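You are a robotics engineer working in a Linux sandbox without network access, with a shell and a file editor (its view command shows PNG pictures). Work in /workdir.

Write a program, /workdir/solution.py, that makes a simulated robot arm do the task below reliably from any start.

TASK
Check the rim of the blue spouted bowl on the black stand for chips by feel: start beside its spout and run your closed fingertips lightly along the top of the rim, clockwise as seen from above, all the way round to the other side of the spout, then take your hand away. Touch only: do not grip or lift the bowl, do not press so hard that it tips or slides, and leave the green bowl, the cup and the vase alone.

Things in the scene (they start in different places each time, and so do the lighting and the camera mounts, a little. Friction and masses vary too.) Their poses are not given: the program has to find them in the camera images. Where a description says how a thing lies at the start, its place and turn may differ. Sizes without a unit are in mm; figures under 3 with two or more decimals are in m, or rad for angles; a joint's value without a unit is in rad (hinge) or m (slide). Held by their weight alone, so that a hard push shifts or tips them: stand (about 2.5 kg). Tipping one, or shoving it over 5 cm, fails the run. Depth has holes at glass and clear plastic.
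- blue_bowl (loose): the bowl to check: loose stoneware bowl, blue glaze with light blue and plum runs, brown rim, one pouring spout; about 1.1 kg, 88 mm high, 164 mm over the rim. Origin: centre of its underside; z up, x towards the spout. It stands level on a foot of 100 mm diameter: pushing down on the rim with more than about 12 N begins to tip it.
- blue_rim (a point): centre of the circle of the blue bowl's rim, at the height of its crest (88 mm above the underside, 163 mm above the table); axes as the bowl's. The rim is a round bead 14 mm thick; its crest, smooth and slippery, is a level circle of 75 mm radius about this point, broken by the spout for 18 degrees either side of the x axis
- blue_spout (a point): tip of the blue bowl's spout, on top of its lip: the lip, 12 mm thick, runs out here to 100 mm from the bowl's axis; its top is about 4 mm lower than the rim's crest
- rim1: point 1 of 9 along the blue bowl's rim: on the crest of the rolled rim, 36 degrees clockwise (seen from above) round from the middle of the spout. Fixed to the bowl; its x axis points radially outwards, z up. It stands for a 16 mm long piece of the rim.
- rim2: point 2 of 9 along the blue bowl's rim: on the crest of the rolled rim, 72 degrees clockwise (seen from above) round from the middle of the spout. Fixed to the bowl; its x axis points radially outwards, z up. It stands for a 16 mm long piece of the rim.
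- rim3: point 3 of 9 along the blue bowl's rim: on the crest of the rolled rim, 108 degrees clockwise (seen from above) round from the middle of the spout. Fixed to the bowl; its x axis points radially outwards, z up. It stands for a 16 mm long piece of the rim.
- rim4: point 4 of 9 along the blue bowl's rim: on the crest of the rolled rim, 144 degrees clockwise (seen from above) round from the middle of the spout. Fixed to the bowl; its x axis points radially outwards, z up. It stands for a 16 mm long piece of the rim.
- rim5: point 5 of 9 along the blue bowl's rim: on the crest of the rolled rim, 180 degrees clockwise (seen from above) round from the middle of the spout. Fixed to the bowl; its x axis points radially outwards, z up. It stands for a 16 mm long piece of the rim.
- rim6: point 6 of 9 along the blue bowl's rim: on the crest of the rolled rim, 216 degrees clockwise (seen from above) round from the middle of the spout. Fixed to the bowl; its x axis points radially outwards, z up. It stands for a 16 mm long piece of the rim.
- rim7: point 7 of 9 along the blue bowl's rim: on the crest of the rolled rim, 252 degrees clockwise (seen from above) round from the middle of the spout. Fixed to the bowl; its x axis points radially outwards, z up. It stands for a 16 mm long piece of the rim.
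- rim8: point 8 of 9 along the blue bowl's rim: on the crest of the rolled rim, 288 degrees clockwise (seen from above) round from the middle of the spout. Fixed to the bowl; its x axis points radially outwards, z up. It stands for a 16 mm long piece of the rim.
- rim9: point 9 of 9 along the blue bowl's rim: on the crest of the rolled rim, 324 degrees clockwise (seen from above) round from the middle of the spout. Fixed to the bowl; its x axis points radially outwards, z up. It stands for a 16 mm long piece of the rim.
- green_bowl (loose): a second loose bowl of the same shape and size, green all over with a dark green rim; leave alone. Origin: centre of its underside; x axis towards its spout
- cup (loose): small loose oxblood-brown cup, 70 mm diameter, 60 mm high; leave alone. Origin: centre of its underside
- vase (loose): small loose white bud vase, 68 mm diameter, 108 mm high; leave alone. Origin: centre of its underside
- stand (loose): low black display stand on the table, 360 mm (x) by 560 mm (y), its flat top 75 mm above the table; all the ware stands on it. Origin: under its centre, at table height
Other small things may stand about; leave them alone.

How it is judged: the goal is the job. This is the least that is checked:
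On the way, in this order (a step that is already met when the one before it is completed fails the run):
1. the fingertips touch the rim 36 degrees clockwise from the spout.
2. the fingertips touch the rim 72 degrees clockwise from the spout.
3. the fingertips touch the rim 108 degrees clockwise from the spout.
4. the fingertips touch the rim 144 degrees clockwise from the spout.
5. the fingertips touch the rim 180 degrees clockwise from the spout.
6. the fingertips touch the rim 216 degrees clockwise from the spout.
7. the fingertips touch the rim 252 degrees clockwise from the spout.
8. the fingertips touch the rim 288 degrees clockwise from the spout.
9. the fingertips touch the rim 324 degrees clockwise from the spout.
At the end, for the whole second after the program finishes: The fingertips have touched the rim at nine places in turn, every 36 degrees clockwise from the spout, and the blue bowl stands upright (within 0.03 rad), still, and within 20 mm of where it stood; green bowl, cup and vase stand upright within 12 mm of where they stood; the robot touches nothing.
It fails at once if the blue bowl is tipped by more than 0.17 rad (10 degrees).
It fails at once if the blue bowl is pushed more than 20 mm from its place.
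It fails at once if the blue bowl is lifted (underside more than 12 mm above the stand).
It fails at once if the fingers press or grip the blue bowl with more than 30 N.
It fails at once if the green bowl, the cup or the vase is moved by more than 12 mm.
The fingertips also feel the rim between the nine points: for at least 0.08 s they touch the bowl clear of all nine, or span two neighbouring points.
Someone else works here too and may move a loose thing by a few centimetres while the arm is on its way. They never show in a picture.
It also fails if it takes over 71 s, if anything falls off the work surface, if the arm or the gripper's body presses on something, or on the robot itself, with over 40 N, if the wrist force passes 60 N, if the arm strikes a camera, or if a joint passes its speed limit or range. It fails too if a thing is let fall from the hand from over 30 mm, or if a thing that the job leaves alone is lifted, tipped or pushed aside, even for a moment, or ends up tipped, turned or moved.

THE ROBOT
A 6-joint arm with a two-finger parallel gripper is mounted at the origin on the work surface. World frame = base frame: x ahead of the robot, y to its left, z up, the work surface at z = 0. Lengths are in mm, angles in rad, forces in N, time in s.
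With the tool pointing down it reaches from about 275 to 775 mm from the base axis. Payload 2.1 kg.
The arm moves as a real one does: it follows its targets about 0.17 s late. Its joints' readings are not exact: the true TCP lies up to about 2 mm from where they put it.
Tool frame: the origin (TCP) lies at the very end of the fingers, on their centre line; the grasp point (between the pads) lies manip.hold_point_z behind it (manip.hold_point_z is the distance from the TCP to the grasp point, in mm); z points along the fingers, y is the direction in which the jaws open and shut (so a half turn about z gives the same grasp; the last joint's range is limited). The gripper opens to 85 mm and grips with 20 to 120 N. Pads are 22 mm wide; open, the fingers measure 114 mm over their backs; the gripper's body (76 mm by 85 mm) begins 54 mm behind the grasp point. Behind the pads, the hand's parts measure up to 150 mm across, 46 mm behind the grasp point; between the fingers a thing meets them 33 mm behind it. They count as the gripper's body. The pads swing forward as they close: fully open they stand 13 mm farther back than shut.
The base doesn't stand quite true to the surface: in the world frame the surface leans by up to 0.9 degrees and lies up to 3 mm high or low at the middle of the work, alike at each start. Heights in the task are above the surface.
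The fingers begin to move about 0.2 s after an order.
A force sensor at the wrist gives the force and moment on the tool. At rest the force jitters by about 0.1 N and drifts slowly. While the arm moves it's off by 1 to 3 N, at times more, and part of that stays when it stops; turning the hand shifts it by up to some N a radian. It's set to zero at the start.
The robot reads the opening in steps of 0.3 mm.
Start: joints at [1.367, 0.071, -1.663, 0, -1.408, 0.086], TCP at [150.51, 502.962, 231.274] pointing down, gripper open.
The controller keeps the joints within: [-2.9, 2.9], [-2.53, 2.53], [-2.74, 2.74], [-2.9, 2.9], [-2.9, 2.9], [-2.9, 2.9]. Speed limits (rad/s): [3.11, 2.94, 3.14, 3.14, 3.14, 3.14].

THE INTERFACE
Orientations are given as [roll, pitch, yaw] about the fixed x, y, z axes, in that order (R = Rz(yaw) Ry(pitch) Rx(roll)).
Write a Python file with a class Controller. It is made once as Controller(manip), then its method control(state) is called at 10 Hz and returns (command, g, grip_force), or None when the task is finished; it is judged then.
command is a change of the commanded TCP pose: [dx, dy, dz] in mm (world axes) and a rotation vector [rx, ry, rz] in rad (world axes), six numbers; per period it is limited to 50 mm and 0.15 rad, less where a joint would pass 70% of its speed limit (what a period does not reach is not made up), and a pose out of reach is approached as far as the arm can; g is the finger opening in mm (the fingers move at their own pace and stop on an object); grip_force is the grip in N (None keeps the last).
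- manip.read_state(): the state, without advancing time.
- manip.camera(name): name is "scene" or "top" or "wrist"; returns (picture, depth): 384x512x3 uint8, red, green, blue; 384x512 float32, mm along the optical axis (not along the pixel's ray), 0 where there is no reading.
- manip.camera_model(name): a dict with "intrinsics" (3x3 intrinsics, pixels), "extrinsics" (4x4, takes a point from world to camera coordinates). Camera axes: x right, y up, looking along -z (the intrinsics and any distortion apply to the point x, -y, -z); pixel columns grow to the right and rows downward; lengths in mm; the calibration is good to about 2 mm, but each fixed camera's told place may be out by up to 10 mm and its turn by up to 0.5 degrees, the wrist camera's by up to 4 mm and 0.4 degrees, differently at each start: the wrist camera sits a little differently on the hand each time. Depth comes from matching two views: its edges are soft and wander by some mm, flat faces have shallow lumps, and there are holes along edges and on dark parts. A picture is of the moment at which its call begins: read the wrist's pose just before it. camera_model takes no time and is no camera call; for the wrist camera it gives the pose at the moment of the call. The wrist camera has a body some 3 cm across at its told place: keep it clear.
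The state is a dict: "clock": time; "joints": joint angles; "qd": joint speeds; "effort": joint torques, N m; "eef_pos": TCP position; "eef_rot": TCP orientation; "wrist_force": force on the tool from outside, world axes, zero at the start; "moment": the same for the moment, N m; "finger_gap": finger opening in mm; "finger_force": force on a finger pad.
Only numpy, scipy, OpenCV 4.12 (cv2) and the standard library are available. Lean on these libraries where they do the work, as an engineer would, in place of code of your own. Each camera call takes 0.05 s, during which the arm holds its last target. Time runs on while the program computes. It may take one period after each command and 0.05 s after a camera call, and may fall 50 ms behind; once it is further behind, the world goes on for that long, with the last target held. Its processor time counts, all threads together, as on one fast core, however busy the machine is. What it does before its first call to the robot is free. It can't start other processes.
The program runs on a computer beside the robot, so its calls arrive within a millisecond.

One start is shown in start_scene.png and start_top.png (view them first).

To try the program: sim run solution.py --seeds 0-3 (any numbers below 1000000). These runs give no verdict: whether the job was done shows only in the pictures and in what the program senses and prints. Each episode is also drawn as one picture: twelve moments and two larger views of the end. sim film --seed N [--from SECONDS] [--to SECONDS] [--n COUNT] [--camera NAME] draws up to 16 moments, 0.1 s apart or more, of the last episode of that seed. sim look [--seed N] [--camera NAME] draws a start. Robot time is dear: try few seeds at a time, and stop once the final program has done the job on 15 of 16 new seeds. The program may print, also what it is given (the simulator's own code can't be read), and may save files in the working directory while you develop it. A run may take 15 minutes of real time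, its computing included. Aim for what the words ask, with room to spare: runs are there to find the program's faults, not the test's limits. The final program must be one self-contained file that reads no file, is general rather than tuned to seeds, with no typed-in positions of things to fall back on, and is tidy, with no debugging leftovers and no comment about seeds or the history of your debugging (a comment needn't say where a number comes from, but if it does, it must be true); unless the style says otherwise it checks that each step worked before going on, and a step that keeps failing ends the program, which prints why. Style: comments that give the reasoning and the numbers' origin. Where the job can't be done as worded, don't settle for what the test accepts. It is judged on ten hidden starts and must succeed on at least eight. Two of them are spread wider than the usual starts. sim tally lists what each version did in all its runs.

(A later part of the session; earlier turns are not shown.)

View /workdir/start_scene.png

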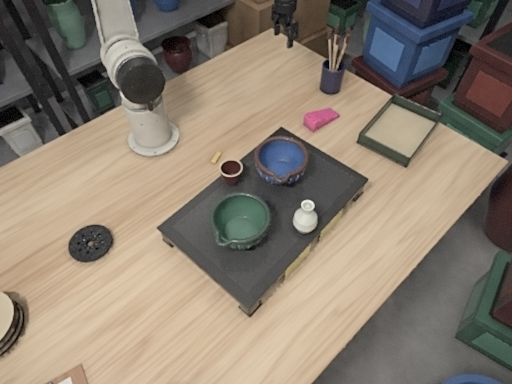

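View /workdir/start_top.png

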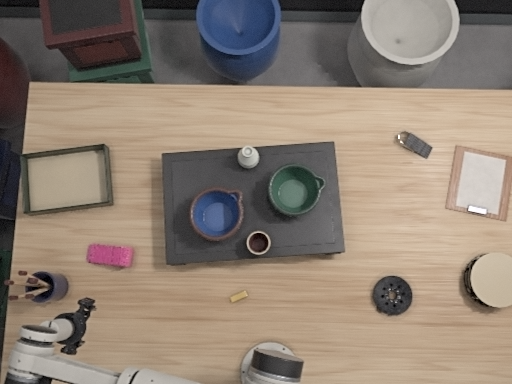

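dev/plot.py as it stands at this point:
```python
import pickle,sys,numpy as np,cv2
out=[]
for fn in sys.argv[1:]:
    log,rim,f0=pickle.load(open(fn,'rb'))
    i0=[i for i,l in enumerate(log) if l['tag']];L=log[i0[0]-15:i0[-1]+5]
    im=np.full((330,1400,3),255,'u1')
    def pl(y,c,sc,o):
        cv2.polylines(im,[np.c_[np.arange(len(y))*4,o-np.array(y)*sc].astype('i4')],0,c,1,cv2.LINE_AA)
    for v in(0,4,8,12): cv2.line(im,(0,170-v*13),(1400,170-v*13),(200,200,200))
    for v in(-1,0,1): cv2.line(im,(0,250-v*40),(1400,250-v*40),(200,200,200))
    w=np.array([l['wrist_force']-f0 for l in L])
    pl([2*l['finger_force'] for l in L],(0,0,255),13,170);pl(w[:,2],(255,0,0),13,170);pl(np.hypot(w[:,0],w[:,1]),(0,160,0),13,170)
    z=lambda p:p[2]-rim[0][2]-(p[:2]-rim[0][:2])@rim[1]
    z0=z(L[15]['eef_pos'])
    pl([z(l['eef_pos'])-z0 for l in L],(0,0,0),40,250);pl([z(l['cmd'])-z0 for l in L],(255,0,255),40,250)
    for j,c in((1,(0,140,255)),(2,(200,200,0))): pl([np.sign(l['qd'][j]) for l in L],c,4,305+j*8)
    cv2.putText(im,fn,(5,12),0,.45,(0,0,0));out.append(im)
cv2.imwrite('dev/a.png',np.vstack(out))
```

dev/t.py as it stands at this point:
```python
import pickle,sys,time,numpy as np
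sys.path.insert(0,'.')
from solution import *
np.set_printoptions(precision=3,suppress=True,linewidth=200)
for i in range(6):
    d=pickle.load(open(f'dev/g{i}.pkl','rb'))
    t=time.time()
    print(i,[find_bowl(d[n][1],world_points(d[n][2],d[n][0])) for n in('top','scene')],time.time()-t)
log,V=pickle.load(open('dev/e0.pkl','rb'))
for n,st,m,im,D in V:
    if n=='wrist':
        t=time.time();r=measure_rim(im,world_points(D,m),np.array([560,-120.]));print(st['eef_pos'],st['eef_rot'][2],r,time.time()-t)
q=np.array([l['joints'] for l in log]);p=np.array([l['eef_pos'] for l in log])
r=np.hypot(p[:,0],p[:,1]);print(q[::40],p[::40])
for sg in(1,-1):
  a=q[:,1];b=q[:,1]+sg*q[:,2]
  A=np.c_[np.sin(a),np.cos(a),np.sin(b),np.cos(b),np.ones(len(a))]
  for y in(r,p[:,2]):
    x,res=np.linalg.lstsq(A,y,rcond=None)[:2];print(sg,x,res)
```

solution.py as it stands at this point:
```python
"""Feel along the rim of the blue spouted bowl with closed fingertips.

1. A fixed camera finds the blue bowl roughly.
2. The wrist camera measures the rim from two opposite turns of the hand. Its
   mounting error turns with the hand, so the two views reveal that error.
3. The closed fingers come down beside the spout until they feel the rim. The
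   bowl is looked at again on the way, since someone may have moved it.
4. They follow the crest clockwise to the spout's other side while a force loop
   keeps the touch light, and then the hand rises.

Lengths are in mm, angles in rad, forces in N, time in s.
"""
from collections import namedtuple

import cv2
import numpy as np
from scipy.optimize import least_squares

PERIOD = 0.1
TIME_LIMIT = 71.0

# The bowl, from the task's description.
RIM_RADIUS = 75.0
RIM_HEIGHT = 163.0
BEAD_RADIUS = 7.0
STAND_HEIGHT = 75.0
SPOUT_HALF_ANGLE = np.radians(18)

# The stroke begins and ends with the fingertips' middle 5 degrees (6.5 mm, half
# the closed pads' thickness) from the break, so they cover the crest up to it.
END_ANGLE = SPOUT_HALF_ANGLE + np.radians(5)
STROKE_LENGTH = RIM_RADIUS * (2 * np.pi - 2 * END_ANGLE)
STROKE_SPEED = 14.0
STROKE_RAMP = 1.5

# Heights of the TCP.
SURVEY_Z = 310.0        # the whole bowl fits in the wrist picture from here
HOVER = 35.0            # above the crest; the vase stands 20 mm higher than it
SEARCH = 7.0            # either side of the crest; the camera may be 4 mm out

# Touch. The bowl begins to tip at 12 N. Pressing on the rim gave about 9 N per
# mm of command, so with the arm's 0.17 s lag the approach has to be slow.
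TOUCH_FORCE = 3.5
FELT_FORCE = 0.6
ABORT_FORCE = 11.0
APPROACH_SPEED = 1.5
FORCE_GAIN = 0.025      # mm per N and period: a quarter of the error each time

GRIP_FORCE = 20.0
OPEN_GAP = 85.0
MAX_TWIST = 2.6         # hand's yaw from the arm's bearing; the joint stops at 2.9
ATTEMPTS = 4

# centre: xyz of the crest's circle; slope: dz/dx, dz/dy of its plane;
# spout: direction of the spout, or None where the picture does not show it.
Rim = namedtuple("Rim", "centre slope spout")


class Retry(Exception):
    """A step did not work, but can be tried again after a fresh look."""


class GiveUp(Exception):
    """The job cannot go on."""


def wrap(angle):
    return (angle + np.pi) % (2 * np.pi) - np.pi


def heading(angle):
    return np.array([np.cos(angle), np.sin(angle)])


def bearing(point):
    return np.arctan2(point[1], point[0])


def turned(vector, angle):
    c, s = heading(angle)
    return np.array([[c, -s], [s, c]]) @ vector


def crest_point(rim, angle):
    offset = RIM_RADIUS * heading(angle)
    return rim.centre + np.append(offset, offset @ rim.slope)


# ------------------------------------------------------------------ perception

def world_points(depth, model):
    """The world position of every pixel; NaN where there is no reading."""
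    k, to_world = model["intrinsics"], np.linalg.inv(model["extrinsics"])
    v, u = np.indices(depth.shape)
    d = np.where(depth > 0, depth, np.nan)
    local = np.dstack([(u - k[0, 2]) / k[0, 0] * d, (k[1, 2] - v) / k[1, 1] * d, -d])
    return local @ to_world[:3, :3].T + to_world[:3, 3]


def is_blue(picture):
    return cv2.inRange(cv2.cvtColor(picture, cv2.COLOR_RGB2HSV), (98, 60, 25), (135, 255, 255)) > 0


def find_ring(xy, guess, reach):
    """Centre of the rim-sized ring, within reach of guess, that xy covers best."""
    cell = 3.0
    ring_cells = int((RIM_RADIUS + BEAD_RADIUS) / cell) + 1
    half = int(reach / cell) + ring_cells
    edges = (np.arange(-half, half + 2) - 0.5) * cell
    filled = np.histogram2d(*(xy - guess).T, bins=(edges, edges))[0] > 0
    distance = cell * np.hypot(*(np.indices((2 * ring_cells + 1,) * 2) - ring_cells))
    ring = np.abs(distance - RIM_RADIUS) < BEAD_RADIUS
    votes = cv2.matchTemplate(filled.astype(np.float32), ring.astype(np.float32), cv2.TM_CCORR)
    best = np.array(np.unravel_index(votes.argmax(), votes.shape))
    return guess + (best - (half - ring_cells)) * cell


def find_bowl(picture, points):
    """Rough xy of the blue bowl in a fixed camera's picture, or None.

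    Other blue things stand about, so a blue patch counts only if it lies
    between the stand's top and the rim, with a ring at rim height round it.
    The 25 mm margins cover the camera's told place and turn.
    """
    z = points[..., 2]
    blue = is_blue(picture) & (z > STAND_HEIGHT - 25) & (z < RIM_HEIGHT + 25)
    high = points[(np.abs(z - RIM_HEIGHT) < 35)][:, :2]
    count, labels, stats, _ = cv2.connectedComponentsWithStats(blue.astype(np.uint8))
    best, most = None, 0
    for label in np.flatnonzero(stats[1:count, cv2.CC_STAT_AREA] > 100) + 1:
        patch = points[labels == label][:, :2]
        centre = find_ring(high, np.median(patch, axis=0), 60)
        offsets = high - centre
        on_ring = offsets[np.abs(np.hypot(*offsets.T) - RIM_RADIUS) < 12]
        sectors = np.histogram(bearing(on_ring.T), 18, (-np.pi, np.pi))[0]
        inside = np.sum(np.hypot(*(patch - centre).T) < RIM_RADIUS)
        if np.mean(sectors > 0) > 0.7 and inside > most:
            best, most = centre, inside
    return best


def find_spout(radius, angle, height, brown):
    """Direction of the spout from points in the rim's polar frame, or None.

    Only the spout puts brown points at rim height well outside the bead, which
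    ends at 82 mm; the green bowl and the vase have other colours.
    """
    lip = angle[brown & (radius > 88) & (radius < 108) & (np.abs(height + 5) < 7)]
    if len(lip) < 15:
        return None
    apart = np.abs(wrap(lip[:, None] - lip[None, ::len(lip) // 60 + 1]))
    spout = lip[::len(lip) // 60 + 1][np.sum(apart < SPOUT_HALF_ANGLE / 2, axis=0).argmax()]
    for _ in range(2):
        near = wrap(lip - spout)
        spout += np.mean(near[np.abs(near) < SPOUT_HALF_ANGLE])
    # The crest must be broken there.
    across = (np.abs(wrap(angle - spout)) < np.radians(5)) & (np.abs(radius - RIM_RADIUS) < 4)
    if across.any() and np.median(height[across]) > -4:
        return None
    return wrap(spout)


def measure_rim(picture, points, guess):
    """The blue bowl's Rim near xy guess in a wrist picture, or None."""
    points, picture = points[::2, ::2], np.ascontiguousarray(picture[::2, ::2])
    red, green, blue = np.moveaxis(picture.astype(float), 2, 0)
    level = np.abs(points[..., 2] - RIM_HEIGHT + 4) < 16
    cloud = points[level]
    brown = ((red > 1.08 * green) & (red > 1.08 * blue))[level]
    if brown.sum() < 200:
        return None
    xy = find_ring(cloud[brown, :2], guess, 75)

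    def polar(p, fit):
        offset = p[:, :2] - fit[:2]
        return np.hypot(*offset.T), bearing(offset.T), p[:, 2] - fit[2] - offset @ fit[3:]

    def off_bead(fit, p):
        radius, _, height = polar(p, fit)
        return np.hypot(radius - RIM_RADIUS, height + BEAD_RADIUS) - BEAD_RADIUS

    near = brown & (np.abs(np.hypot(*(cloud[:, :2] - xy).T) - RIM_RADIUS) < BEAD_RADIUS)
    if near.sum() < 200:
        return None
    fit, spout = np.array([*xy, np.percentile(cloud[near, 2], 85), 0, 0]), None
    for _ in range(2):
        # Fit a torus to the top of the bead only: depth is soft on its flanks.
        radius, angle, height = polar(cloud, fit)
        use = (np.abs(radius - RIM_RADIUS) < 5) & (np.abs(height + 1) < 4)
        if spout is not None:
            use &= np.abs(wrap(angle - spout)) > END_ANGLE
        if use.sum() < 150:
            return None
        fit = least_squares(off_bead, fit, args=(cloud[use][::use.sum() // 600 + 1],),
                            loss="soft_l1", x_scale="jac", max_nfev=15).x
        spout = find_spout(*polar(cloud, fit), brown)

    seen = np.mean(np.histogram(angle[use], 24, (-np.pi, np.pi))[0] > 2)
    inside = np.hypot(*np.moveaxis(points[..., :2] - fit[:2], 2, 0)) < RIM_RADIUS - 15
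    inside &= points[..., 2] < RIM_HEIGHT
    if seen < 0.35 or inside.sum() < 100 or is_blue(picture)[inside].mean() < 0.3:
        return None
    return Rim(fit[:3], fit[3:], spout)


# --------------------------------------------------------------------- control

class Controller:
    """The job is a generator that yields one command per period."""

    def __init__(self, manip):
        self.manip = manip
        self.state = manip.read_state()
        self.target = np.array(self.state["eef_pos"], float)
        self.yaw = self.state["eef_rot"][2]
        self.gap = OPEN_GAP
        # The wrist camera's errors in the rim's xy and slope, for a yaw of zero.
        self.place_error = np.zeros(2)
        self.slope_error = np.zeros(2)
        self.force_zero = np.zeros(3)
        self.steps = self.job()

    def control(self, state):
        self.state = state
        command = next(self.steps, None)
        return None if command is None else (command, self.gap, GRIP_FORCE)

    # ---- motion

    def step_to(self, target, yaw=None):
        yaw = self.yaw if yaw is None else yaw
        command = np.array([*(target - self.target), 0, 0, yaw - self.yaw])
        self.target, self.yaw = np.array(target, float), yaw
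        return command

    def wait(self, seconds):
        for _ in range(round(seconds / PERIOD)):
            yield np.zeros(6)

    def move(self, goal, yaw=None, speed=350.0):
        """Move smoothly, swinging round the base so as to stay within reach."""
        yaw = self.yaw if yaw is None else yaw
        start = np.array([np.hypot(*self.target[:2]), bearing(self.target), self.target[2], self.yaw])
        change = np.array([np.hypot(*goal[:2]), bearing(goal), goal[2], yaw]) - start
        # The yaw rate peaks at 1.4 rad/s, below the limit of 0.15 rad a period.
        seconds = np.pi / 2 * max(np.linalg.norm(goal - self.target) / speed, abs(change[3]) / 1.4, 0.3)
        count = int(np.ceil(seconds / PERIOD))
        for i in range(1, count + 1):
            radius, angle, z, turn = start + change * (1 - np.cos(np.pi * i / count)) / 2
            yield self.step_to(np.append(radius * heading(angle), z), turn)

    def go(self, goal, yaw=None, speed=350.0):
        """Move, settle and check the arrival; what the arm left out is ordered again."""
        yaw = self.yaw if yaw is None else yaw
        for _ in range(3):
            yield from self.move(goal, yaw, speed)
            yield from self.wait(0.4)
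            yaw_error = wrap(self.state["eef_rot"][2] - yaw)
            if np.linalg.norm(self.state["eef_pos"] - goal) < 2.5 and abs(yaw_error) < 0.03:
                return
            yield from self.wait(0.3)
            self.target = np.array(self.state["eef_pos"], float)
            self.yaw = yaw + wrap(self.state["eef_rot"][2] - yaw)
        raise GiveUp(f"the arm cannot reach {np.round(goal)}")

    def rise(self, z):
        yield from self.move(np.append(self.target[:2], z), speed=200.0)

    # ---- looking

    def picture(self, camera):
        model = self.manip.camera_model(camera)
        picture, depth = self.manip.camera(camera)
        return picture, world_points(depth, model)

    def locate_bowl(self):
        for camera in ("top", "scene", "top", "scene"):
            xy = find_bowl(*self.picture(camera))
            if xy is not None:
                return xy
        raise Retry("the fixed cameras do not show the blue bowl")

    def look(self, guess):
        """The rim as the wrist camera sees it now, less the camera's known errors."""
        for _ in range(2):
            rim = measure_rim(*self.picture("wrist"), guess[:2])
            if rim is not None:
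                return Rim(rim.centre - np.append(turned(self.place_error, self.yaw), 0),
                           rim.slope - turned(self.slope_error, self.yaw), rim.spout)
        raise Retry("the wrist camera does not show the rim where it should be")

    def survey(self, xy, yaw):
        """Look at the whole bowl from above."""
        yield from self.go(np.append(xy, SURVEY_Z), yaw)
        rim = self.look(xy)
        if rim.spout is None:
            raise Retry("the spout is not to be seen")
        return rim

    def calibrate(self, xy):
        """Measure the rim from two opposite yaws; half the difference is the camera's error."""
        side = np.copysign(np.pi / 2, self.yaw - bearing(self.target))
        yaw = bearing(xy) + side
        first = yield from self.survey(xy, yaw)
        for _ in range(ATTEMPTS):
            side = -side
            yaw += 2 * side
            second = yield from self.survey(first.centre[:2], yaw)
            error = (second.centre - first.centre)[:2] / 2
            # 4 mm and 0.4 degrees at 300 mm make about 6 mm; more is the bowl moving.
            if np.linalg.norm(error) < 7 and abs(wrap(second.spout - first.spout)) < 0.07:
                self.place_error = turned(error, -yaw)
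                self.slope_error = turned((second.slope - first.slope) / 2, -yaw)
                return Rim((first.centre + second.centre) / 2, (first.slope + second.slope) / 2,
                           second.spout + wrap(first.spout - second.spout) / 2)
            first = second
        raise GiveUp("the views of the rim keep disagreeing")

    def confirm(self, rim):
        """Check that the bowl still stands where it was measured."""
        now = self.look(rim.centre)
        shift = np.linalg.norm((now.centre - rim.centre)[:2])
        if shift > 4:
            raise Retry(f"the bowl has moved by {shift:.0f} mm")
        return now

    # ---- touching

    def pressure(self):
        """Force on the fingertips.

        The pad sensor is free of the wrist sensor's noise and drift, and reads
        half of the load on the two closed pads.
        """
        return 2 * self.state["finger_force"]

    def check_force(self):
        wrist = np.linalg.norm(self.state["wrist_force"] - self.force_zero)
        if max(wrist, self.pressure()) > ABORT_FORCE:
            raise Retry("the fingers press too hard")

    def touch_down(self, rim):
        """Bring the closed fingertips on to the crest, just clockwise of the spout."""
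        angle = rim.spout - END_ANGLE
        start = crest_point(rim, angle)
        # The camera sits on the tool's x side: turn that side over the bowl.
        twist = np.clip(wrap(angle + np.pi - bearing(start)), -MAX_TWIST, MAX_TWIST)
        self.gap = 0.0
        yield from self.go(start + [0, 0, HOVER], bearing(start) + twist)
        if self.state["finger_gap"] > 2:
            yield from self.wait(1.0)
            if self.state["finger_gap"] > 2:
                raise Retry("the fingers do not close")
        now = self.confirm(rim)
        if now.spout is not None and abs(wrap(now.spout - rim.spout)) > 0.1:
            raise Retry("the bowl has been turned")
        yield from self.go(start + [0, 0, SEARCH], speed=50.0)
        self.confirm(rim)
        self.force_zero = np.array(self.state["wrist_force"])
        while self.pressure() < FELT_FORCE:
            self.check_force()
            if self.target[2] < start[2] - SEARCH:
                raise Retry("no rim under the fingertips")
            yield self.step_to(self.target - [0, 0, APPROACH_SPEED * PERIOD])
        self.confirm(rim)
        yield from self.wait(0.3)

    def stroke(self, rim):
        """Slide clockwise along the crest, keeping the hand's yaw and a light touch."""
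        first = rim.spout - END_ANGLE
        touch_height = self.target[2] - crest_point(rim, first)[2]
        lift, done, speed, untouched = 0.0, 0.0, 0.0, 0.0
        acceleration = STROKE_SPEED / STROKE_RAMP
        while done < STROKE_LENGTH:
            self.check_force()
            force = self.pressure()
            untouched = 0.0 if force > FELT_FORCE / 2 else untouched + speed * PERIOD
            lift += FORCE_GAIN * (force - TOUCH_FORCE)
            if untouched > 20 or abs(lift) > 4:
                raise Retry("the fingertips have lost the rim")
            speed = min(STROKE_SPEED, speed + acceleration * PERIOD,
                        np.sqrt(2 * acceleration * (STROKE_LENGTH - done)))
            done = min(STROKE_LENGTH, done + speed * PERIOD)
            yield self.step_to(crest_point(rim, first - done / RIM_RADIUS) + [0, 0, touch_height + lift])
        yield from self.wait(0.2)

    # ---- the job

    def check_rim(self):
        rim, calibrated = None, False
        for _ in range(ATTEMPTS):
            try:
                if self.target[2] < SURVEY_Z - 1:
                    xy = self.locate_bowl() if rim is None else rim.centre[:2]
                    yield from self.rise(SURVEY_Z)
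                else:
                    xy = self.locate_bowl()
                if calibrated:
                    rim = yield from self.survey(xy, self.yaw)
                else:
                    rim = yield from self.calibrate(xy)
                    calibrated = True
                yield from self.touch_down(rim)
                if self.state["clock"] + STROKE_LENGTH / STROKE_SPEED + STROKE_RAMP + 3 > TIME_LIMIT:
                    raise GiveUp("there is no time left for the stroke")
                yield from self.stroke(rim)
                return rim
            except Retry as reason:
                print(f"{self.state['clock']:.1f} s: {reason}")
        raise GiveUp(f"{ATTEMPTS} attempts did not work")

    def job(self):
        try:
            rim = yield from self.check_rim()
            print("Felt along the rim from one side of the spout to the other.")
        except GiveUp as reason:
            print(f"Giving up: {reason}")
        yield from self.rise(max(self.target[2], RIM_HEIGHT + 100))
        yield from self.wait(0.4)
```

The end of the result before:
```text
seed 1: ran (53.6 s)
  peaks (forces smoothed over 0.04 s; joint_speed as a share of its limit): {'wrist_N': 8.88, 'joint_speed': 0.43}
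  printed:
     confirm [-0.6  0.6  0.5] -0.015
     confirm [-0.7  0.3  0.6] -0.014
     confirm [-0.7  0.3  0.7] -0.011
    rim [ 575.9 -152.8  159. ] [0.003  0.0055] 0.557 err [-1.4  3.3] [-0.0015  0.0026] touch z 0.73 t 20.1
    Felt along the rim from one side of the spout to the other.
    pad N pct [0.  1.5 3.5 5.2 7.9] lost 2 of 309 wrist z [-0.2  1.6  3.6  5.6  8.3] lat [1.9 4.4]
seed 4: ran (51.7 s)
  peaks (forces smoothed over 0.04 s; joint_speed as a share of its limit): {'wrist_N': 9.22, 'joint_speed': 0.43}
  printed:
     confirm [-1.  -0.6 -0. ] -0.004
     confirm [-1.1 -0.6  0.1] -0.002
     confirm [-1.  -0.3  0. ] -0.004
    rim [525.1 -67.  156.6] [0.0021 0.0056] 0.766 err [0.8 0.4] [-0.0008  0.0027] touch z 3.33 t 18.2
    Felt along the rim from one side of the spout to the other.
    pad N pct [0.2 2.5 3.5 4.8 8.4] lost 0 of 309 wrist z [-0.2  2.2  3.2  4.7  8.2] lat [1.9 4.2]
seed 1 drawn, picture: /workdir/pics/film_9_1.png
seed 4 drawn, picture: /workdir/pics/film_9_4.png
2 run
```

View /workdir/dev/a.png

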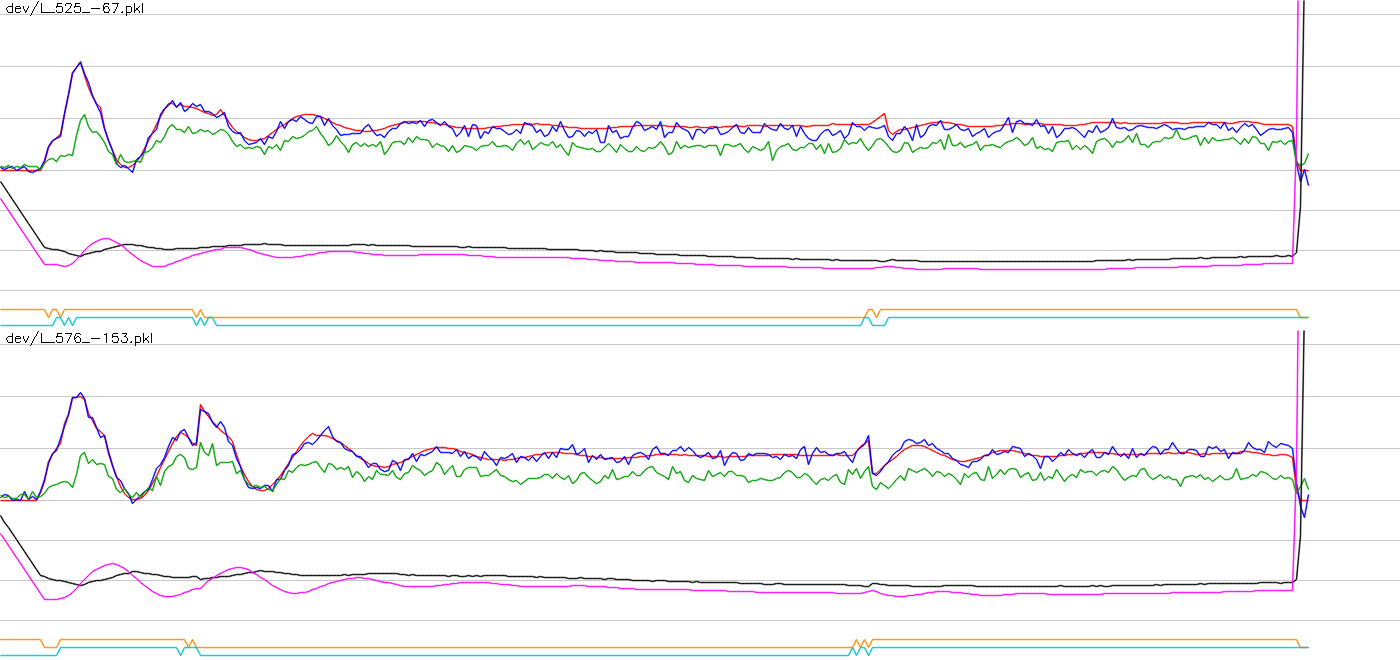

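```bash
cd /workdir; cat > dev/id.py <<'E'
import pickle,glob,numpy as np
np.set_printoptions(precision=3,suppress=True,linewidth=200)
for fn in glob.glob('dev/L_*'):
    log,rim,f0=pickle.load(open(fn,'rb'))
    i0=[i for i,l in enumerate(log) if l['tag']];L=log[i0[0]-8:i0[-1]]
    z=lambda p:p[2]-rim[0][2]-(p[:2]-rim[0][:2])@rim[1]
    f=np.array([2*l['finger_force'] for l in L]);c=np.array([z(l['cmd']) for l in L]);e=np.array([z(l['eef_pos']) for l in L])
    for i in range(40): print(round(L[i]['clock'],2),L[i]['tag'],np.array([f[i],c[i],e[i]]),L[i]['effort'][1:3],L[i]['qd'][1:3])
    s=slice(25,130);t=np.arange(len(f))/100
    A=np.c_[np.roll(f,1),c,np.roll(c,1),np.roll(c,2),np.ones(len(f)),t,t*t][s];print(np.linalg.lstsq(A,f[s],rcond=None)[:2])
E
python3 dev/id.py
```

View /workdir/pics/film_9_1.png

```text
19.35  [0.    0.85  1.287] [-36.565  18.434] [ 0.001 -0.002]
19.45  [0.    0.7   1.139] [-36.402  18.545] [ 0.    -0.003]
19.55  [0.    0.55  0.993] [-36.534  18.527] [ 0.001 -0.003]
19.65  [0.598 0.4   0.849] [-36.412  18.437] [ 0.001 -0.002]
19.75  [1.425 0.25  0.819] [-35.632  17.936] [-0.    -0.001]
19.9  [2.937 0.25  0.77 ] [-34.829  17.437] [-0. -0.]
20.0  [3.535 0.25  0.749] [-34.29   17.205] [-0. -0.]
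20.1  [3.998 0.25  0.732] [-33.9   17.12] [-0.001 -0.001]
20.2 stroke [4.337 0.262 0.733] [-33.339  17.034] [0.001 0.   ]
20.3 stroke [5.886 0.283 0.684] [-32.947  17.247] [0. 0.]
20.4 stroke [6.595 0.343 0.675] [-32.216  18.353] [0.001 0.001]
20.5 stroke [7.885 0.42  0.64 ] [-31.378  19.638] [0.001 0.   ]
20.6 stroke [7.922 0.53  0.625] [-30.945  20.683] [0.003 0.003]
20.7 stroke [7.924 0.641 0.606] [-31.53   21.008] [0.005 0.006]
20.8 stroke [7.747 0.751 0.613] [-31.672  21.179] [0.005 0.008]
20.9 stroke [6.626 0.857 0.668] [-32.18   21.135] [0.006 0.01 ]
21.0 stroke [6.109 0.936 0.693] [-32.685  21.248] [0.008 0.011]
21.1 stroke [5.517 1.001 0.711] [-33.003  21.368] [0.008 0.01 ]
21.2 stroke [5.241 1.051 0.719] [-33.098  21.624] [0.008 0.011]
21.3 stroke [4.969 1.095 0.735] [-33.354  21.644] [0.009 0.012]
21.4 stroke [3.584 1.131 0.766] [-33.891  22.239] [0.011 0.016]
21.5 stroke [2.687 1.134 0.797] [-35.116  22.468] [0.012 0.016]
21.6 stroke [1.818 1.113 0.839] [-35.737  22.884] [0.011 0.016]
21.7 stroke [1.067 1.071 0.864] [-36.292  23.2  ] [0.01  0.014]
21.8 stroke [0.514 1.01  0.887] [-36.621  23.478] [0.009 0.012]
21.9 stroke [0.18  0.936 0.902] [-36.894  23.6  ] [0.009 0.011]
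22.0 stroke [0.044 0.853 0.942] [-36.956  23.749] [0.007 0.011]
22.1 stroke [0.014 0.766 0.94 ] [-37.018  23.689] [0.007 0.011]
22.2 stroke [0.109 0.679 0.923] [-36.995  23.728] [0.006 0.008]
22.3 stroke [0.36  0.594 0.896] [-36.852  23.556] [0.006 0.009]
22.4 stroke [0.74  0.516 0.888] [-36.617  23.34 ] [0.006 0.006]
22.5 stroke [1.247 0.447 0.862] [-36.229  23.088] [0.006 0.006]
22.6 stroke [1.832 0.39  0.859] [-35.929  22.836] [0.005 0.003]
22.7 stroke [2.468 0.349 0.84 ] [-35.473  22.591] [0.003 0.004]
22.8 stroke [3.14  0.323 0.827] [-35.091  22.238] [0.003 0.004]
22.9 stroke [3.763 0.314 0.815] [-34.701  21.832] [0.002 0.003]
23.0 stroke [4.355 0.321 0.801] [-34.279  21.655] [0.001 0.001]
23.1 stroke [4.873 0.342 0.798] [-33.916  21.274] [0.001 0.001]
23.2 stroke [5.192 0.376 0.787] [-33.78   21.103] [ 0.    -0.001]
23.3 stroke [5.066 0.419 0.801] [-34.275  20.881] [0. 0.]
(array([ 0.797,  0.736,  0.88 , -3.413,  1.875,  0.185, -0.207]), array([], dtype=float64))
17.45  [0.    3.55  3.994] [-29.32   18.301] [ 0.001 -0.001]
17.55  [0.    3.4   3.841] [-29.317  18.257] [ 0.001 -0.001]
17.65  [0.    3.25  3.691] [-29.255  18.224] [ 0.001 -0.002]
17.75  [0.    3.1   3.541] [-29.345  18.281] [ 0.001 -0.002]
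17.85  [0.607 2.95  3.395] [-29.261  18.085] [ 0.001 -0.001]
18.0  [1.751 2.95  3.346] [-28.441  17.5  ] [-0.001 -0.001]
18.1  [2.184 2.95  3.338] [-28.089  17.45 ] [ 0.001 -0.   ]
18.2  [2.522 2.95  3.335] [-27.966  17.298] [0.    0.001]
18.3 stroke [2.739 2.926 3.32 ] [-27.224  17.406] [-0.     0.001]
18.4 stroke [4.246 2.907 3.282] [-26.94   17.572] [ 0.001 -0.   ]
18.5 stroke [5.778 2.925 3.24 ] [-25.922  18.307] [0.001 0.001]
18.6 stroke [7.522 2.982 3.203] [-24.875  19.598] [ 0.001 -0.   ]
18.7 stroke [7.887 3.083 3.186] [-24.553  20.391] [0.003 0.003]
18.8 stroke [8.357 3.192 3.161] [-24.73   21.007] [0.005 0.007]
18.9 stroke [7.232 3.314 3.212] [-25.233  21.048] [0.005 0.008]
19.0 stroke [6.363 3.407 3.23 ] [-25.763  21.127] [0.008 0.011]
19.1 stroke [5.646 3.479 3.246] [-26.094  21.242] [0.009 0.011]
19.2 stroke [5.146 3.532 3.274] [-26.269  21.363] [0.009 0.011]
19.3 stroke [4.799 3.573 3.282] [-26.513  21.721] [0.01  0.013]
19.4 stroke [3.17  3.606 3.332] [-27.436  22.141] [0.013 0.016]
19.5 stroke [2.281 3.598 3.356] [-28.225  22.476] [0.013 0.016]
19.6 stroke [1.476 3.567 3.388] [-28.712  22.852] [0.012 0.015]
19.7 stroke [0.82  3.517 3.42 ] [-29.243  23.118] [0.012 0.015]
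19.8 stroke [0.403 3.45  3.445] [-29.552  23.341] [0.011 0.015]
19.9 stroke [0.222 3.372 3.452] [-29.662  23.315] [0.012 0.013]
20.0 stroke [0.201 3.29  3.452] [-29.699  23.313] [0.011 0.013]
20.1 stroke [0.346 3.208 3.46 ] [-29.583  23.336] [0.01  0.012]
20.2 stroke [0.663 3.129 3.44 ] [-29.584  23.167] [0.01  0.011]
20.3 stroke [1.054 3.058 3.424] [-29.31   22.967] [0.009 0.01 ]
20.4 stroke [1.62  2.997 3.402] [-29.057  22.775] [0.009 0.01 ]
20.5 stroke [2.236 2.95  3.393] [-28.687  22.436] [0.007 0.009]
20.6 stroke [2.884 2.918 3.376] [-28.348  22.167] [0.006 0.009]
20.7 stroke [3.53  2.903 3.367] [-28.028  21.809] [0.007 0.007]
20.8 stroke [4.14  2.904 3.348] [-27.68  21.63] [0.006 0.006]
20.9 stroke [4.675 2.92  3.344] [-27.353  21.234] [0.006 0.005]
21.0 stroke [5.115 2.949 3.343] [-27.131  20.963] [0.005 0.005]
21.1 stroke [5.087 2.989 3.343] [-27.181  21.067] [0.004 0.005]
21.2 stroke [4.915 3.029 3.354] [-27.262  20.899] [0.003 0.004]
21.3 stroke [5.073 3.064 3.365] [-27.162  20.938] [0.003 0.004]
21.4 stroke [4.889 3.104 3.358] [-27.312  21.083] [0.002 0.002]
(array([ 1.412, -7.254, -7.108, 13.219,  2.078,  0.507, -0.372]), array([], dtype=float64))
```

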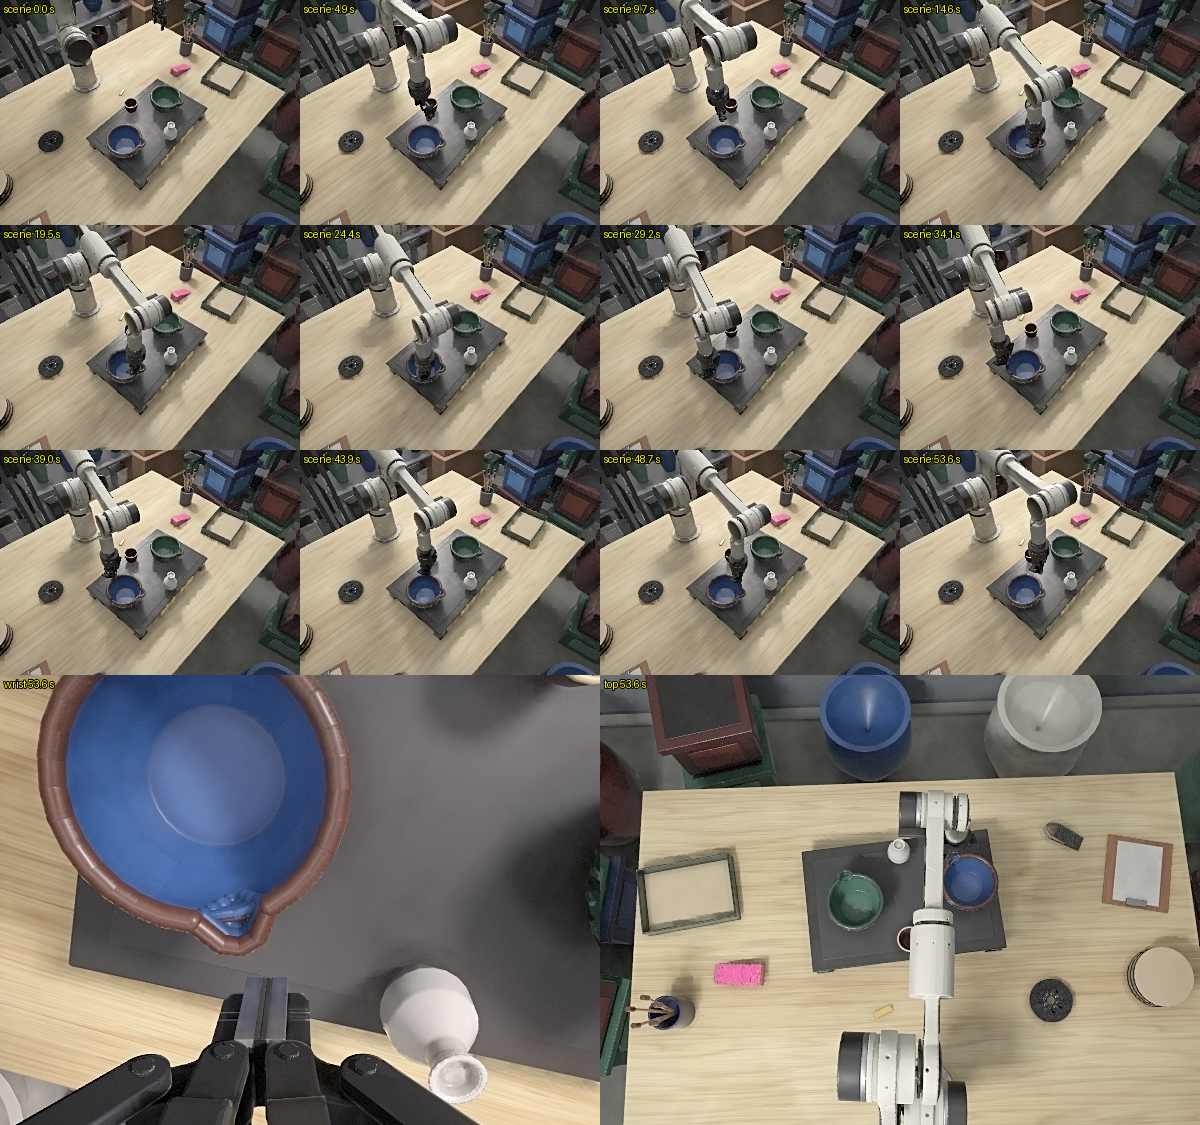

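```bash
cd /workdir; python3 - <<'E'
s=open('solution.py').read()
def rep(a,b):
    global s
    assert s.count(a)==1,a
    s=s.replace(a,b)
rep('''STROKE_SPEED = 14.0
STROKE_RAMP = 1.5
''','''STROKE_SPEED = 16.0
HURRIED_SPEED = 28.0    # the most allowed when fresh attempts have used up time
STROKE_RAMP = 1.5       # time to get up to speed, and to stop
LEAVING_TIME = 3.0      # kept in hand for rising and the last look
''')
a=s.index('# Touch. The bowl');b=s.index('GRIP_FORCE =')
s=s[:a]+'''# Touch. The bowl begins to tip at 12 N, so press with a quarter of that.
TOUCH_FORCE = 3.0
FELT_FORCE = 0.5
MAX_PRESSURE = 11.0
MAX_WRIST_FORCE = 14.0  # the same, plus the 3 N that the wrist sensor may be off
# Measured on the rim: the force grows by roughly 13 N per mm of command, with a
# time constant near 0.5 s. Hence a slow approach, and a PI loop whose zero
# cancels that lag.
APPROACH_SPEED = 1.5
FORCE_P = 0.05          # mm per N
FORCE_I = 0.11          # mm per N and s
# When the touch is felt the command is ahead of the arm (0.17 s of lag plus up
# to a period, at the approach speed). Taking that back avoids a force peak.
BACK_OFF = 0.4

'''+s[b:]
rep('''        yield from self.go(np.append(xy, SURVEY_Z), yaw)
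        rim = self.look(xy)
        if rim.spout is None:
            raise Retry("the spout is not to be seen")
        return rim
''','''        for _ in range(3):
            yield from self.go(np.append(xy, SURVEY_Z), yaw)
            rim = self.look(xy)
            # Far off centre, part of the bowl is out of the picture or behind a finger.
            if rim.spout is not None and np.linalg.norm(rim.centre[:2] - xy) < 35:
                return rim
            xy = rim.centre[:2]
        raise Retry("the spout is not to be seen")
''')
rep('''        side = np.copysign(np.pi / 2, self.yaw - bearing(self.target))
''','''        self.place_error = self.slope_error = np.zeros(2)
        side = np.copysign(np.pi / 2, self.yaw - bearing(self.target))
''')
rep('''        if max(wrist, self.pressure()) > ABORT_FORCE:''','''        if self.pressure() > MAX_PRESSURE or wrist > MAX_WRIST_FORCE:''')
rep('''        self.confirm(rim)
        yield from self.wait(0.3)
''','''        yield self.step_to(self.target + [0, 0, BACK_OFF])
        self.confirm(rim)
''')
a=s.index('    def stroke(')
s=s[:a]+'''    def stroke(self, rim):
        """Slide clockwise along the crest with a light touch.

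        The flat ends of the closed pads span the crest at any yaw, so the hand
        need not turn, which would upset the wrist's force sensor.
        """
        time_left = TIME_LIMIT - LEAVING_TIME - STROKE_RAMP - self.state["clock"]
        if time_left < STROKE_LENGTH / HURRIED_SPEED:
            raise GiveUp("there is no time left for the stroke")
        top_speed = max(STROKE_SPEED, STROKE_LENGTH / time_left)
        acceleration = top_speed / STROKE_RAMP
        first = rim.spout - END_ANGLE
        touch_height = self.target[2] - crest_point(rim, first)[2]
        lift, done, speed, untouched = 0.0, 0.0, 0.0, 0.0
        while done < STROKE_LENGTH:
            self.check_force()
            untouched = 0.0 if self.pressure() > FELT_FORCE / 2 else untouched + speed * PERIOD
            excess = self.pressure() - TOUCH_FORCE
            lift += FORCE_I * excess * PERIOD
            # A gap longer than the pads are wide would leave part of the rim
            # unfelt; a large height correction means they are off the crest.
            if untouched > 22 or abs(lift) > 3:
                raise Retry("the fingertips have lost the rim")
            speed = min(top_speed, speed + acceleration * PERIOD,
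                        np.sqrt(2 * acceleration * (STROKE_LENGTH - done)))
            done = min(STROKE_LENGTH, done + speed * PERIOD)
            height = touch_height + lift + FORCE_P * excess
            yield self.step_to(crest_point(rim, first - done / RIM_RADIUS) + [0, 0, height])
        yield from self.wait(0.2)

    # ---- the job

    def feel_rim(self):
        """Find the rim and stroke it, starting afresh whenever a step fails."""
        rim = None
        for _ in range(ATTEMPTS):
            yield from self.rise(SURVEY_Z)
            try:
                # Once over the bowl the arm hides it from the fixed cameras, so
                # they are asked only if the wrist camera has no measurement.
                xy = self.locate_bowl() if rim is None else rim.centre[:2]
                rim = None
                rim = yield from self.calibrate(xy)
                yield from self.touch_down(rim)
                yield from self.stroke(rim)
                return rim
            except Retry as reason:
                print(f"Attempt broken off at {self.state['clock']:.1f} s: {reason}.")
        raise GiveUp(f"{ATTEMPTS} attempts did not work")

    def leave(self):
        yield from self.rise(max(self.target[2], CLEAR_Z))
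        yield from self.wait(0.4)

    def job(self):
        try:
            rim = yield from self.feel_rim()
        except GiveUp as reason:
            print(f"Giving up: {reason}.")
            yield from self.leave()
            return
        yield from self.leave()
        try:
            self.confirm(rim)
            print("Felt along the rim from one side of the spout to the other; the bowl is in place.")
        except Retry as reason:
            print(f"Felt along the rim, but afterwards {reason}.")
'''
rep('''HOVER = 35.0 ''','''CLEAR_Z = 260.0         # where the hand ends, well above all the ware
HOVER = 35.0 ''')
open('solution.py','w').write(s)
E
rm dev/L_*; cat solution.py dev/tail.py > dev/run.py; sim run dev/run.py --seeds 0,2,3,5; python3 dev/plot.py dev/L_*
```

View /workdir/dev/a.png

```text
seed 0: ran (47.15 s)
  peaks (forces smoothed over 0.04 s; joint_speed as a share of its limit): {'wrist_N': 5.87, 'joint_speed': 0.42}
  printed:
     confirm [ 1.2 -1.1  0.1] -0.014
     confirm [ 1.2 -1.3  0.3] -0.015
     confirm [ 1.5 -1.3  0.3] -0.014
    rim [ 529.6 -131.4  160.2] [0.0025 0.0063] -2.512 err [-2.2 -0. ] [-0.0014  0.007 ] touch z -0.62 t 17.4
     confirm [ 1.3 -0.1  0.4] -0.012
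    Felt along the rim from one side of the spout to the other; the bowl is in place.
    pad N pct [1.7 2.2 3.  3.4 5.5] lost 0 of 272 wrist z [1.1 1.9 2.9 3.8 5.3] lat [1.8 2.7]
seed 2: ran (46.35 s)
  peaks (forces smoothed over 0.04 s; joint_speed as a share of its limit): {'wrist_N': 6.2, 'joint_speed': 0.42}
  printed:
     confirm [ 0.7 -0.7  0. ] 0.008
     confirm [ 0.5 -0.5  0. ] 0.013
     confirm [ 0.3 -0.7 -0. ] 0.013
    rim [ 557.6 -206.5  159.2] [0.0027 0.0071] -2.315 err [-2.1 -0.7] [ 0.0006 -0.0026] touch z 0.29 t 16.6
     confirm [ 0.5 -0.3  0. ] 0.018
    Felt along the rim from one side of the spout to the other; the bowl is in place.
    pad N pct [1.2 2.  3.  3.6 5.9] lost 0 of 272 wrist z [0.9 1.6 2.7 3.4 5.3] lat [1.8 3.7]
seed 3: ran (51.15 s)
  peaks (forces smoothed over 0.04 s; joint_speed as a share of its limit): {'wrist_N': 5.42, 'joint_speed': 0.44}
  printed:
     confirm [-1.5 -0.7 -0.5] -0.014
     confirm [-1.7 -0.7 -0.5] -0.011
     confirm [-1.6 -1.1 -0.4] -0.004
    rim [492.1 -45.5 162.3] [0.0018 0.0059] 1.338 err [0.8 0.8] [-0.0033  0.005 ] touch z -2.48 t 21.4
     confirm [-1.4 -0.5 -0.1] -0.005
    Felt along the rim from one side of the spout to the other; the bowl is in place.
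    pad N pct [1.2 2.3 2.8 3.5 5. ] lost 0 of 272 wrist z [1.7 2.3 3.1 4.  4.9] lat [1.7 2.8]
seed 5: ran (47.75 s)
  peaks (forces smoothed over 0.04 s; joint_speed as a share of its limit): {'wrist_N': 6.39, 'joint_speed': 0.44}
  printed:
     confirm [-0.1 -2.  -0.3] -0.012
     confirm [-0.3 -1.9 -0.5] -0.008
     confirm [-0.1 -2.  -0.4] -0.011
    rim [425.5 353.9 160.1] [0.0023 0.0045] 2.373 err [ 3.1 -0.7] [-0.001   0.0004] touch z 0.91 t 17.9
     confirm [ 0.  -1.6 -0.4] 0.014
    Felt along the rim from one side of the spout to the other; the bowl is in place.
    pad N pct [1.7 2.4 2.9 3.4 5.8] lost 0 of 272 wrist z [1.6 2.4 3.1 4.  6. ] lat [1.8 3.1]
seed 0 drawn, picture: /workdir/pics/film_13_0.png
seed 2 drawn, picture: /workdir/pics/film_13_2.png
seed 3 drawn, picture: /workdir/pics/film_13_3.png
seed 5 drawn, picture: /workdir/pics/film_13_5.png
4 run
```

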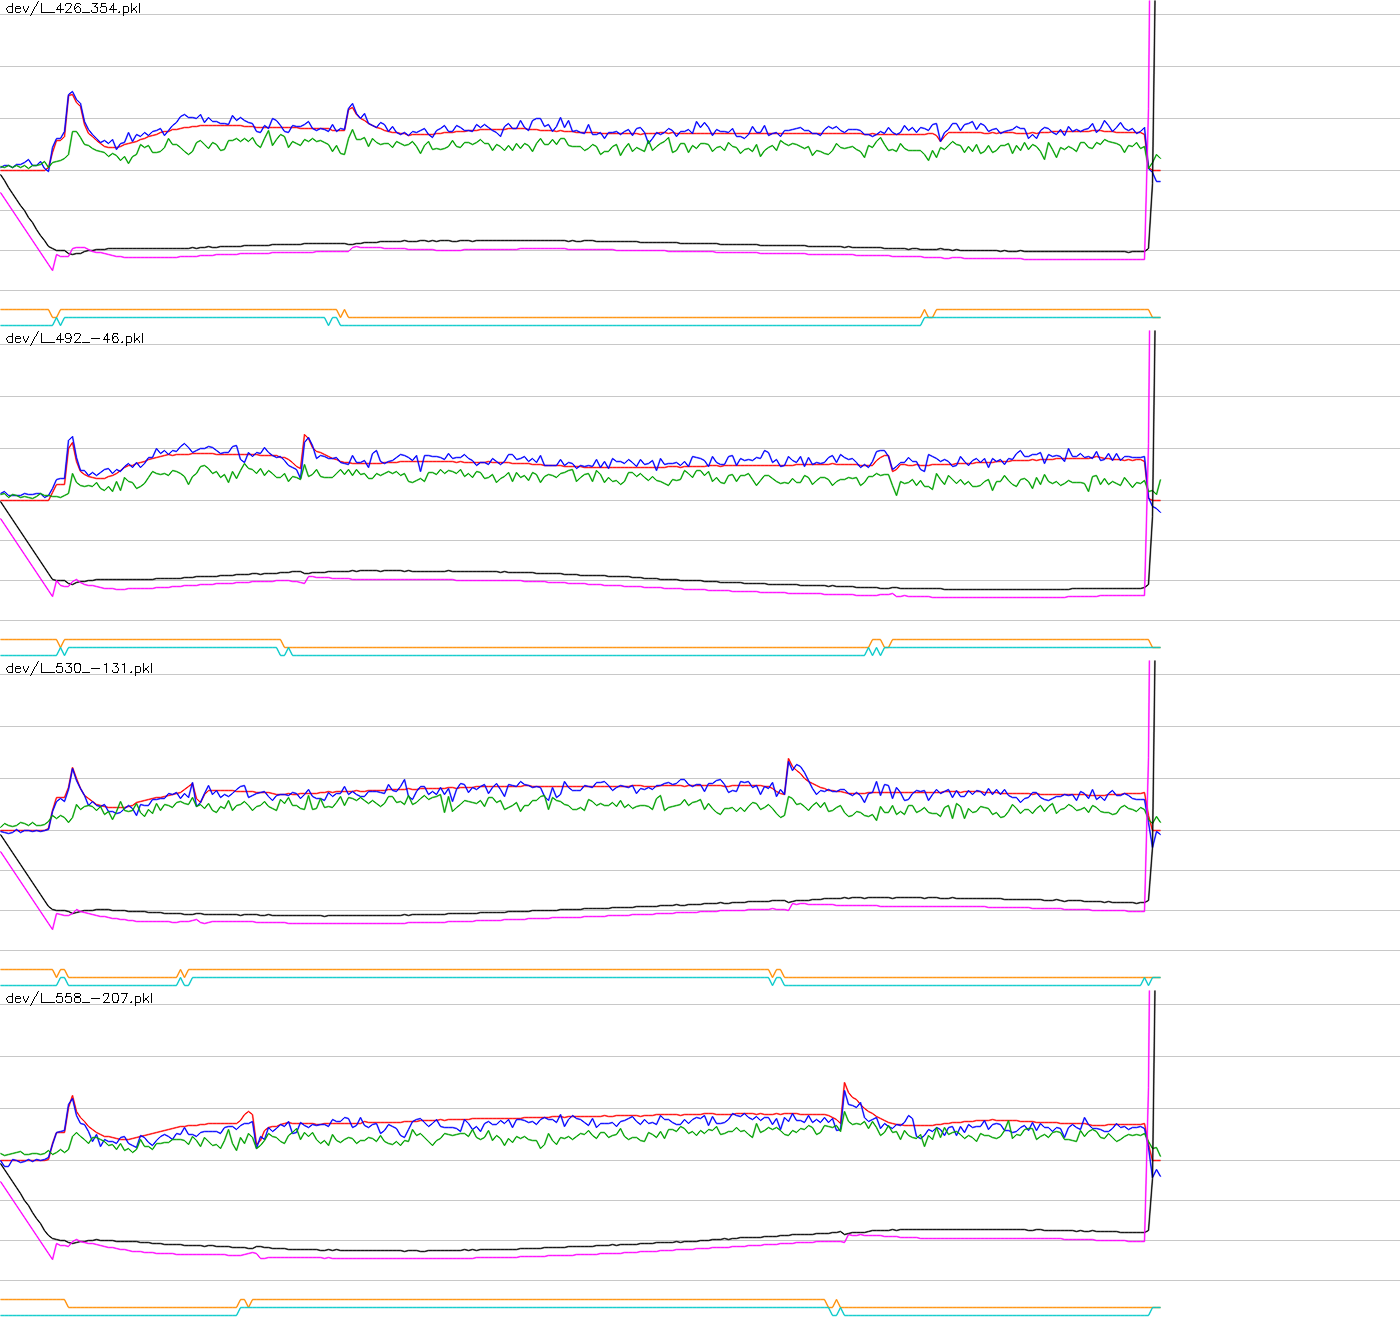

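```bash
cd /workdir; python3 - <<'E'
s=open('solution.py').read()
def rep(a,b):
    global s
    assert s.count(a)==1,a
    s=s.replace(a,b)
rep("SEARCH = 7.0            # either side of the crest; the camera may be 4 mm out","SEARCH = 8.0            # either side of the crest; camera and arm may be 4 + 2 mm out")
rep('''        if shift > 4:
''','''        # Views of a still bowl agree to about 2 mm; the pads forgive 6.5 mm.
        if shift > 5:
''')
rep('''        lift, done, speed, untouched = 0.0, 0.0, 0.0, 0.0
''','''        lift, done, speed, untouched = 0.0, 0.0, 0.0, 0.0
        felt = []
''')
rep('''            excess = self.pressure() - TOUCH_FORCE
''','''            felt.append(self.pressure())
            excess = self.pressure() - TOUCH_FORCE
''')
rep('''        yield from self.wait(0.2)

''','''        yield from self.wait(0.2)
        print(f"Stroked the rim from one side of the spout to the other with {min(felt):.1f} to "
              f"{max(felt):.1f} N, in touch for {np.mean(np.array(felt) > FELT_FORCE / 2):.0%} of the time.")

''')
rep('''"Felt along the rim from one side of the spout to the other; the bowl is in place."''','''"The hand is away and the bowl is in its place."''')
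rep('''f"Felt along the rim, but afterwards {reason}."''','''f"The hand is away, but {reason}."''')
rep('''    apart = np.abs(wrap(lip[:, None] - lip[None, ::len(lip) // 60 + 1]))
    spout = lip[::len(lip) // 60 + 1][np.sum(apart < SPOUT_HALF_ANGLE / 2, axis=0).argmax()]
''','''    counts, edges = np.histogram(lip, 36, (-np.pi, np.pi))
    spout = edges[counts.argmax():][:2].mean()
''')
rep('''    seen = np.mean(''','''    # Accept a fit to at least a third of a ring that is blue inside.
    seen = np.mean(''')
open('solution.py','w').write(s)
E
python3 dev/t.py | sed -n 7,12p
cat > dev/inj.py <<'E'
_D=Controller
class Controller(_D):
    n=0
    def calibrate(s,xy):
        s.n+=1
        if s.n==1: xy=xy+[-35,35]
        r=yield from super().calibrate(xy)
        return r._replace(centre=r.centre+[25,-25,0]) if s.n==1 else r
    def touch_down(s,rim):
        yield from super().touch_down(rim)
        if s.n==2: raise Retry('injected')
E
rm dev/L_*; cat solution.py dev/tail.py dev/inj.py > dev/run.py; sim run dev/run.py --seeds 6,7
```

```text
[ 584.279 -140.637  310.35 ] 1.3345138292993046 Rim(centre=array([ 572.089, -153.345,  159.021]), slope=array([-0.   ,  0.006]), spout=np.float64(0.551961679932786)) 0.06811857223510742
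[ 584.292 -140.813  310.22 ] -0.23642879025425612 Rim(centre=array([ 575.042, -148.97 ,  158.958]), slope=array([0.002, 0.009]), spout=np.float64(0.5315686367024837)) 0.0460970401763916
[ 584.31  -140.859  310.204] -1.807330427437062 Rim(centre=array([ 579.467, -151.707,  158.987]), slope=array([0.006, 0.007]), spout=np.float64(0.5239559215498875)) 0.04342031478881836
[ 651.54  -158.878  230.443] -2.8364104962471455 Rim(centre=array([ 577.66 , -155.085,  159.353]), slope=array([0.004, 0.005]), spout=np.float64(0.5335924154821061)) 0.0450434684753418
[ 651.676 -158.902  185.307] -2.8365427694902747 Rim(centre=array([ 577.308, -155.046,  159.601]), slope=array([0.007, 0.005]), spout=np.float64(0.5367748198276181)) 0.04324626922607422
[ 651.666 -158.874  159.928] -2.836470087536118 Rim(centre=array([ 577.63 , -155.076,  159.748]), slope=array([0.004, 0.003]), spout=np.float64(0.5375181686819426)) 0.04445528984069824
seed 6: ran (70.55 s)
  peaks (forces smoothed over 0.04 s; joint_speed as a share of its limit): {'wrist_N': 5.8, 'joint_speed': 0.45}
  printed:
    Attempt broken off at 12.1 s: the bowl has moved by 34 mm.
     confirm [ 0.7 -1.7 -0.1] -0.004
     confirm [ 0.8 -1.8  0. ] -0.004
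     confirm [ 1.  -1.8  0. ] 0.001
    Attempt broken off at 31.3 s: injected.
     confirm [ 0.7 -1.7 -0. ] 0.004
     confirm [ 0.7 -1.8  0.1] -0.003
     confirm [ 0.8 -1.6  0.1] 0.006
    rim [474.8 247.2 163.2] [0.0009 0.0052] 3.124 err [ 0.2 -0.4] [-0.0026  0.0018] touch z -2.53 t 49.9
    Stroked the rim from one side of the spout to the other with 1.3 to 5.5 N, in touch for 100% of the time.
     confirm [ 0.3 -1.2  0. ] 0.011
    The hand is away and the bowl is in its place.
    pad N pct [1.3 1.8 2.8 3.8 5.5] lost 0 of 181 wrist z [1.  1.5 2.8 4.3 5.2] lat [1.7 3.1]
seed 7: ran (70.55 s)
  peaks (forces smoothed over 0.04 s; joint_speed as a share of its limit): {'wrist_N': 6.3, 'joint_speed': 0.43}
  printed:
    Attempt broken off at 10.8 s: the bowl has moved by 37 mm.
     confirm [-1.4 -0.1 -0. ] 0.003
     confirm [-1.4 -0.1  0.1] 0.005
     confirm [-1.3 -0.2  0. ] 0.008
    Attempt broken off at 31.2 s: injected.
     confirm [-1.6 -0.2 -0. ] 0.002
     confirm [-1.6 -0.   0.1] 0.004
     confirm [-1.6 -0.1  0.1] 0.006
    rim [537.7  48.3 161.2] [0.0024 0.0058] 0.37 err [-0.2  0.9] [-0.0043 -0.0004] touch z -0.65 t 50.9
    Stroked the rim from one side of the spout to the other with 1.7 to 5.7 N, in touch for 100% of the time.
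     confirm [-0.7 -0.5  0.1] 0.047
    The hand is away and the bowl is in its place.
    pad N pct [1.7 2.  2.8 3.6 5.7] lost 0 of 171 wrist z [1.  1.4 2.4 3.6 5.3] lat [1.6 3.2]
seed 6 drawn, picture: /workdir/pics/film_15_6.png
seed 7 drawn, picture: /workdir/pics/film_15_7.png
2 run
```

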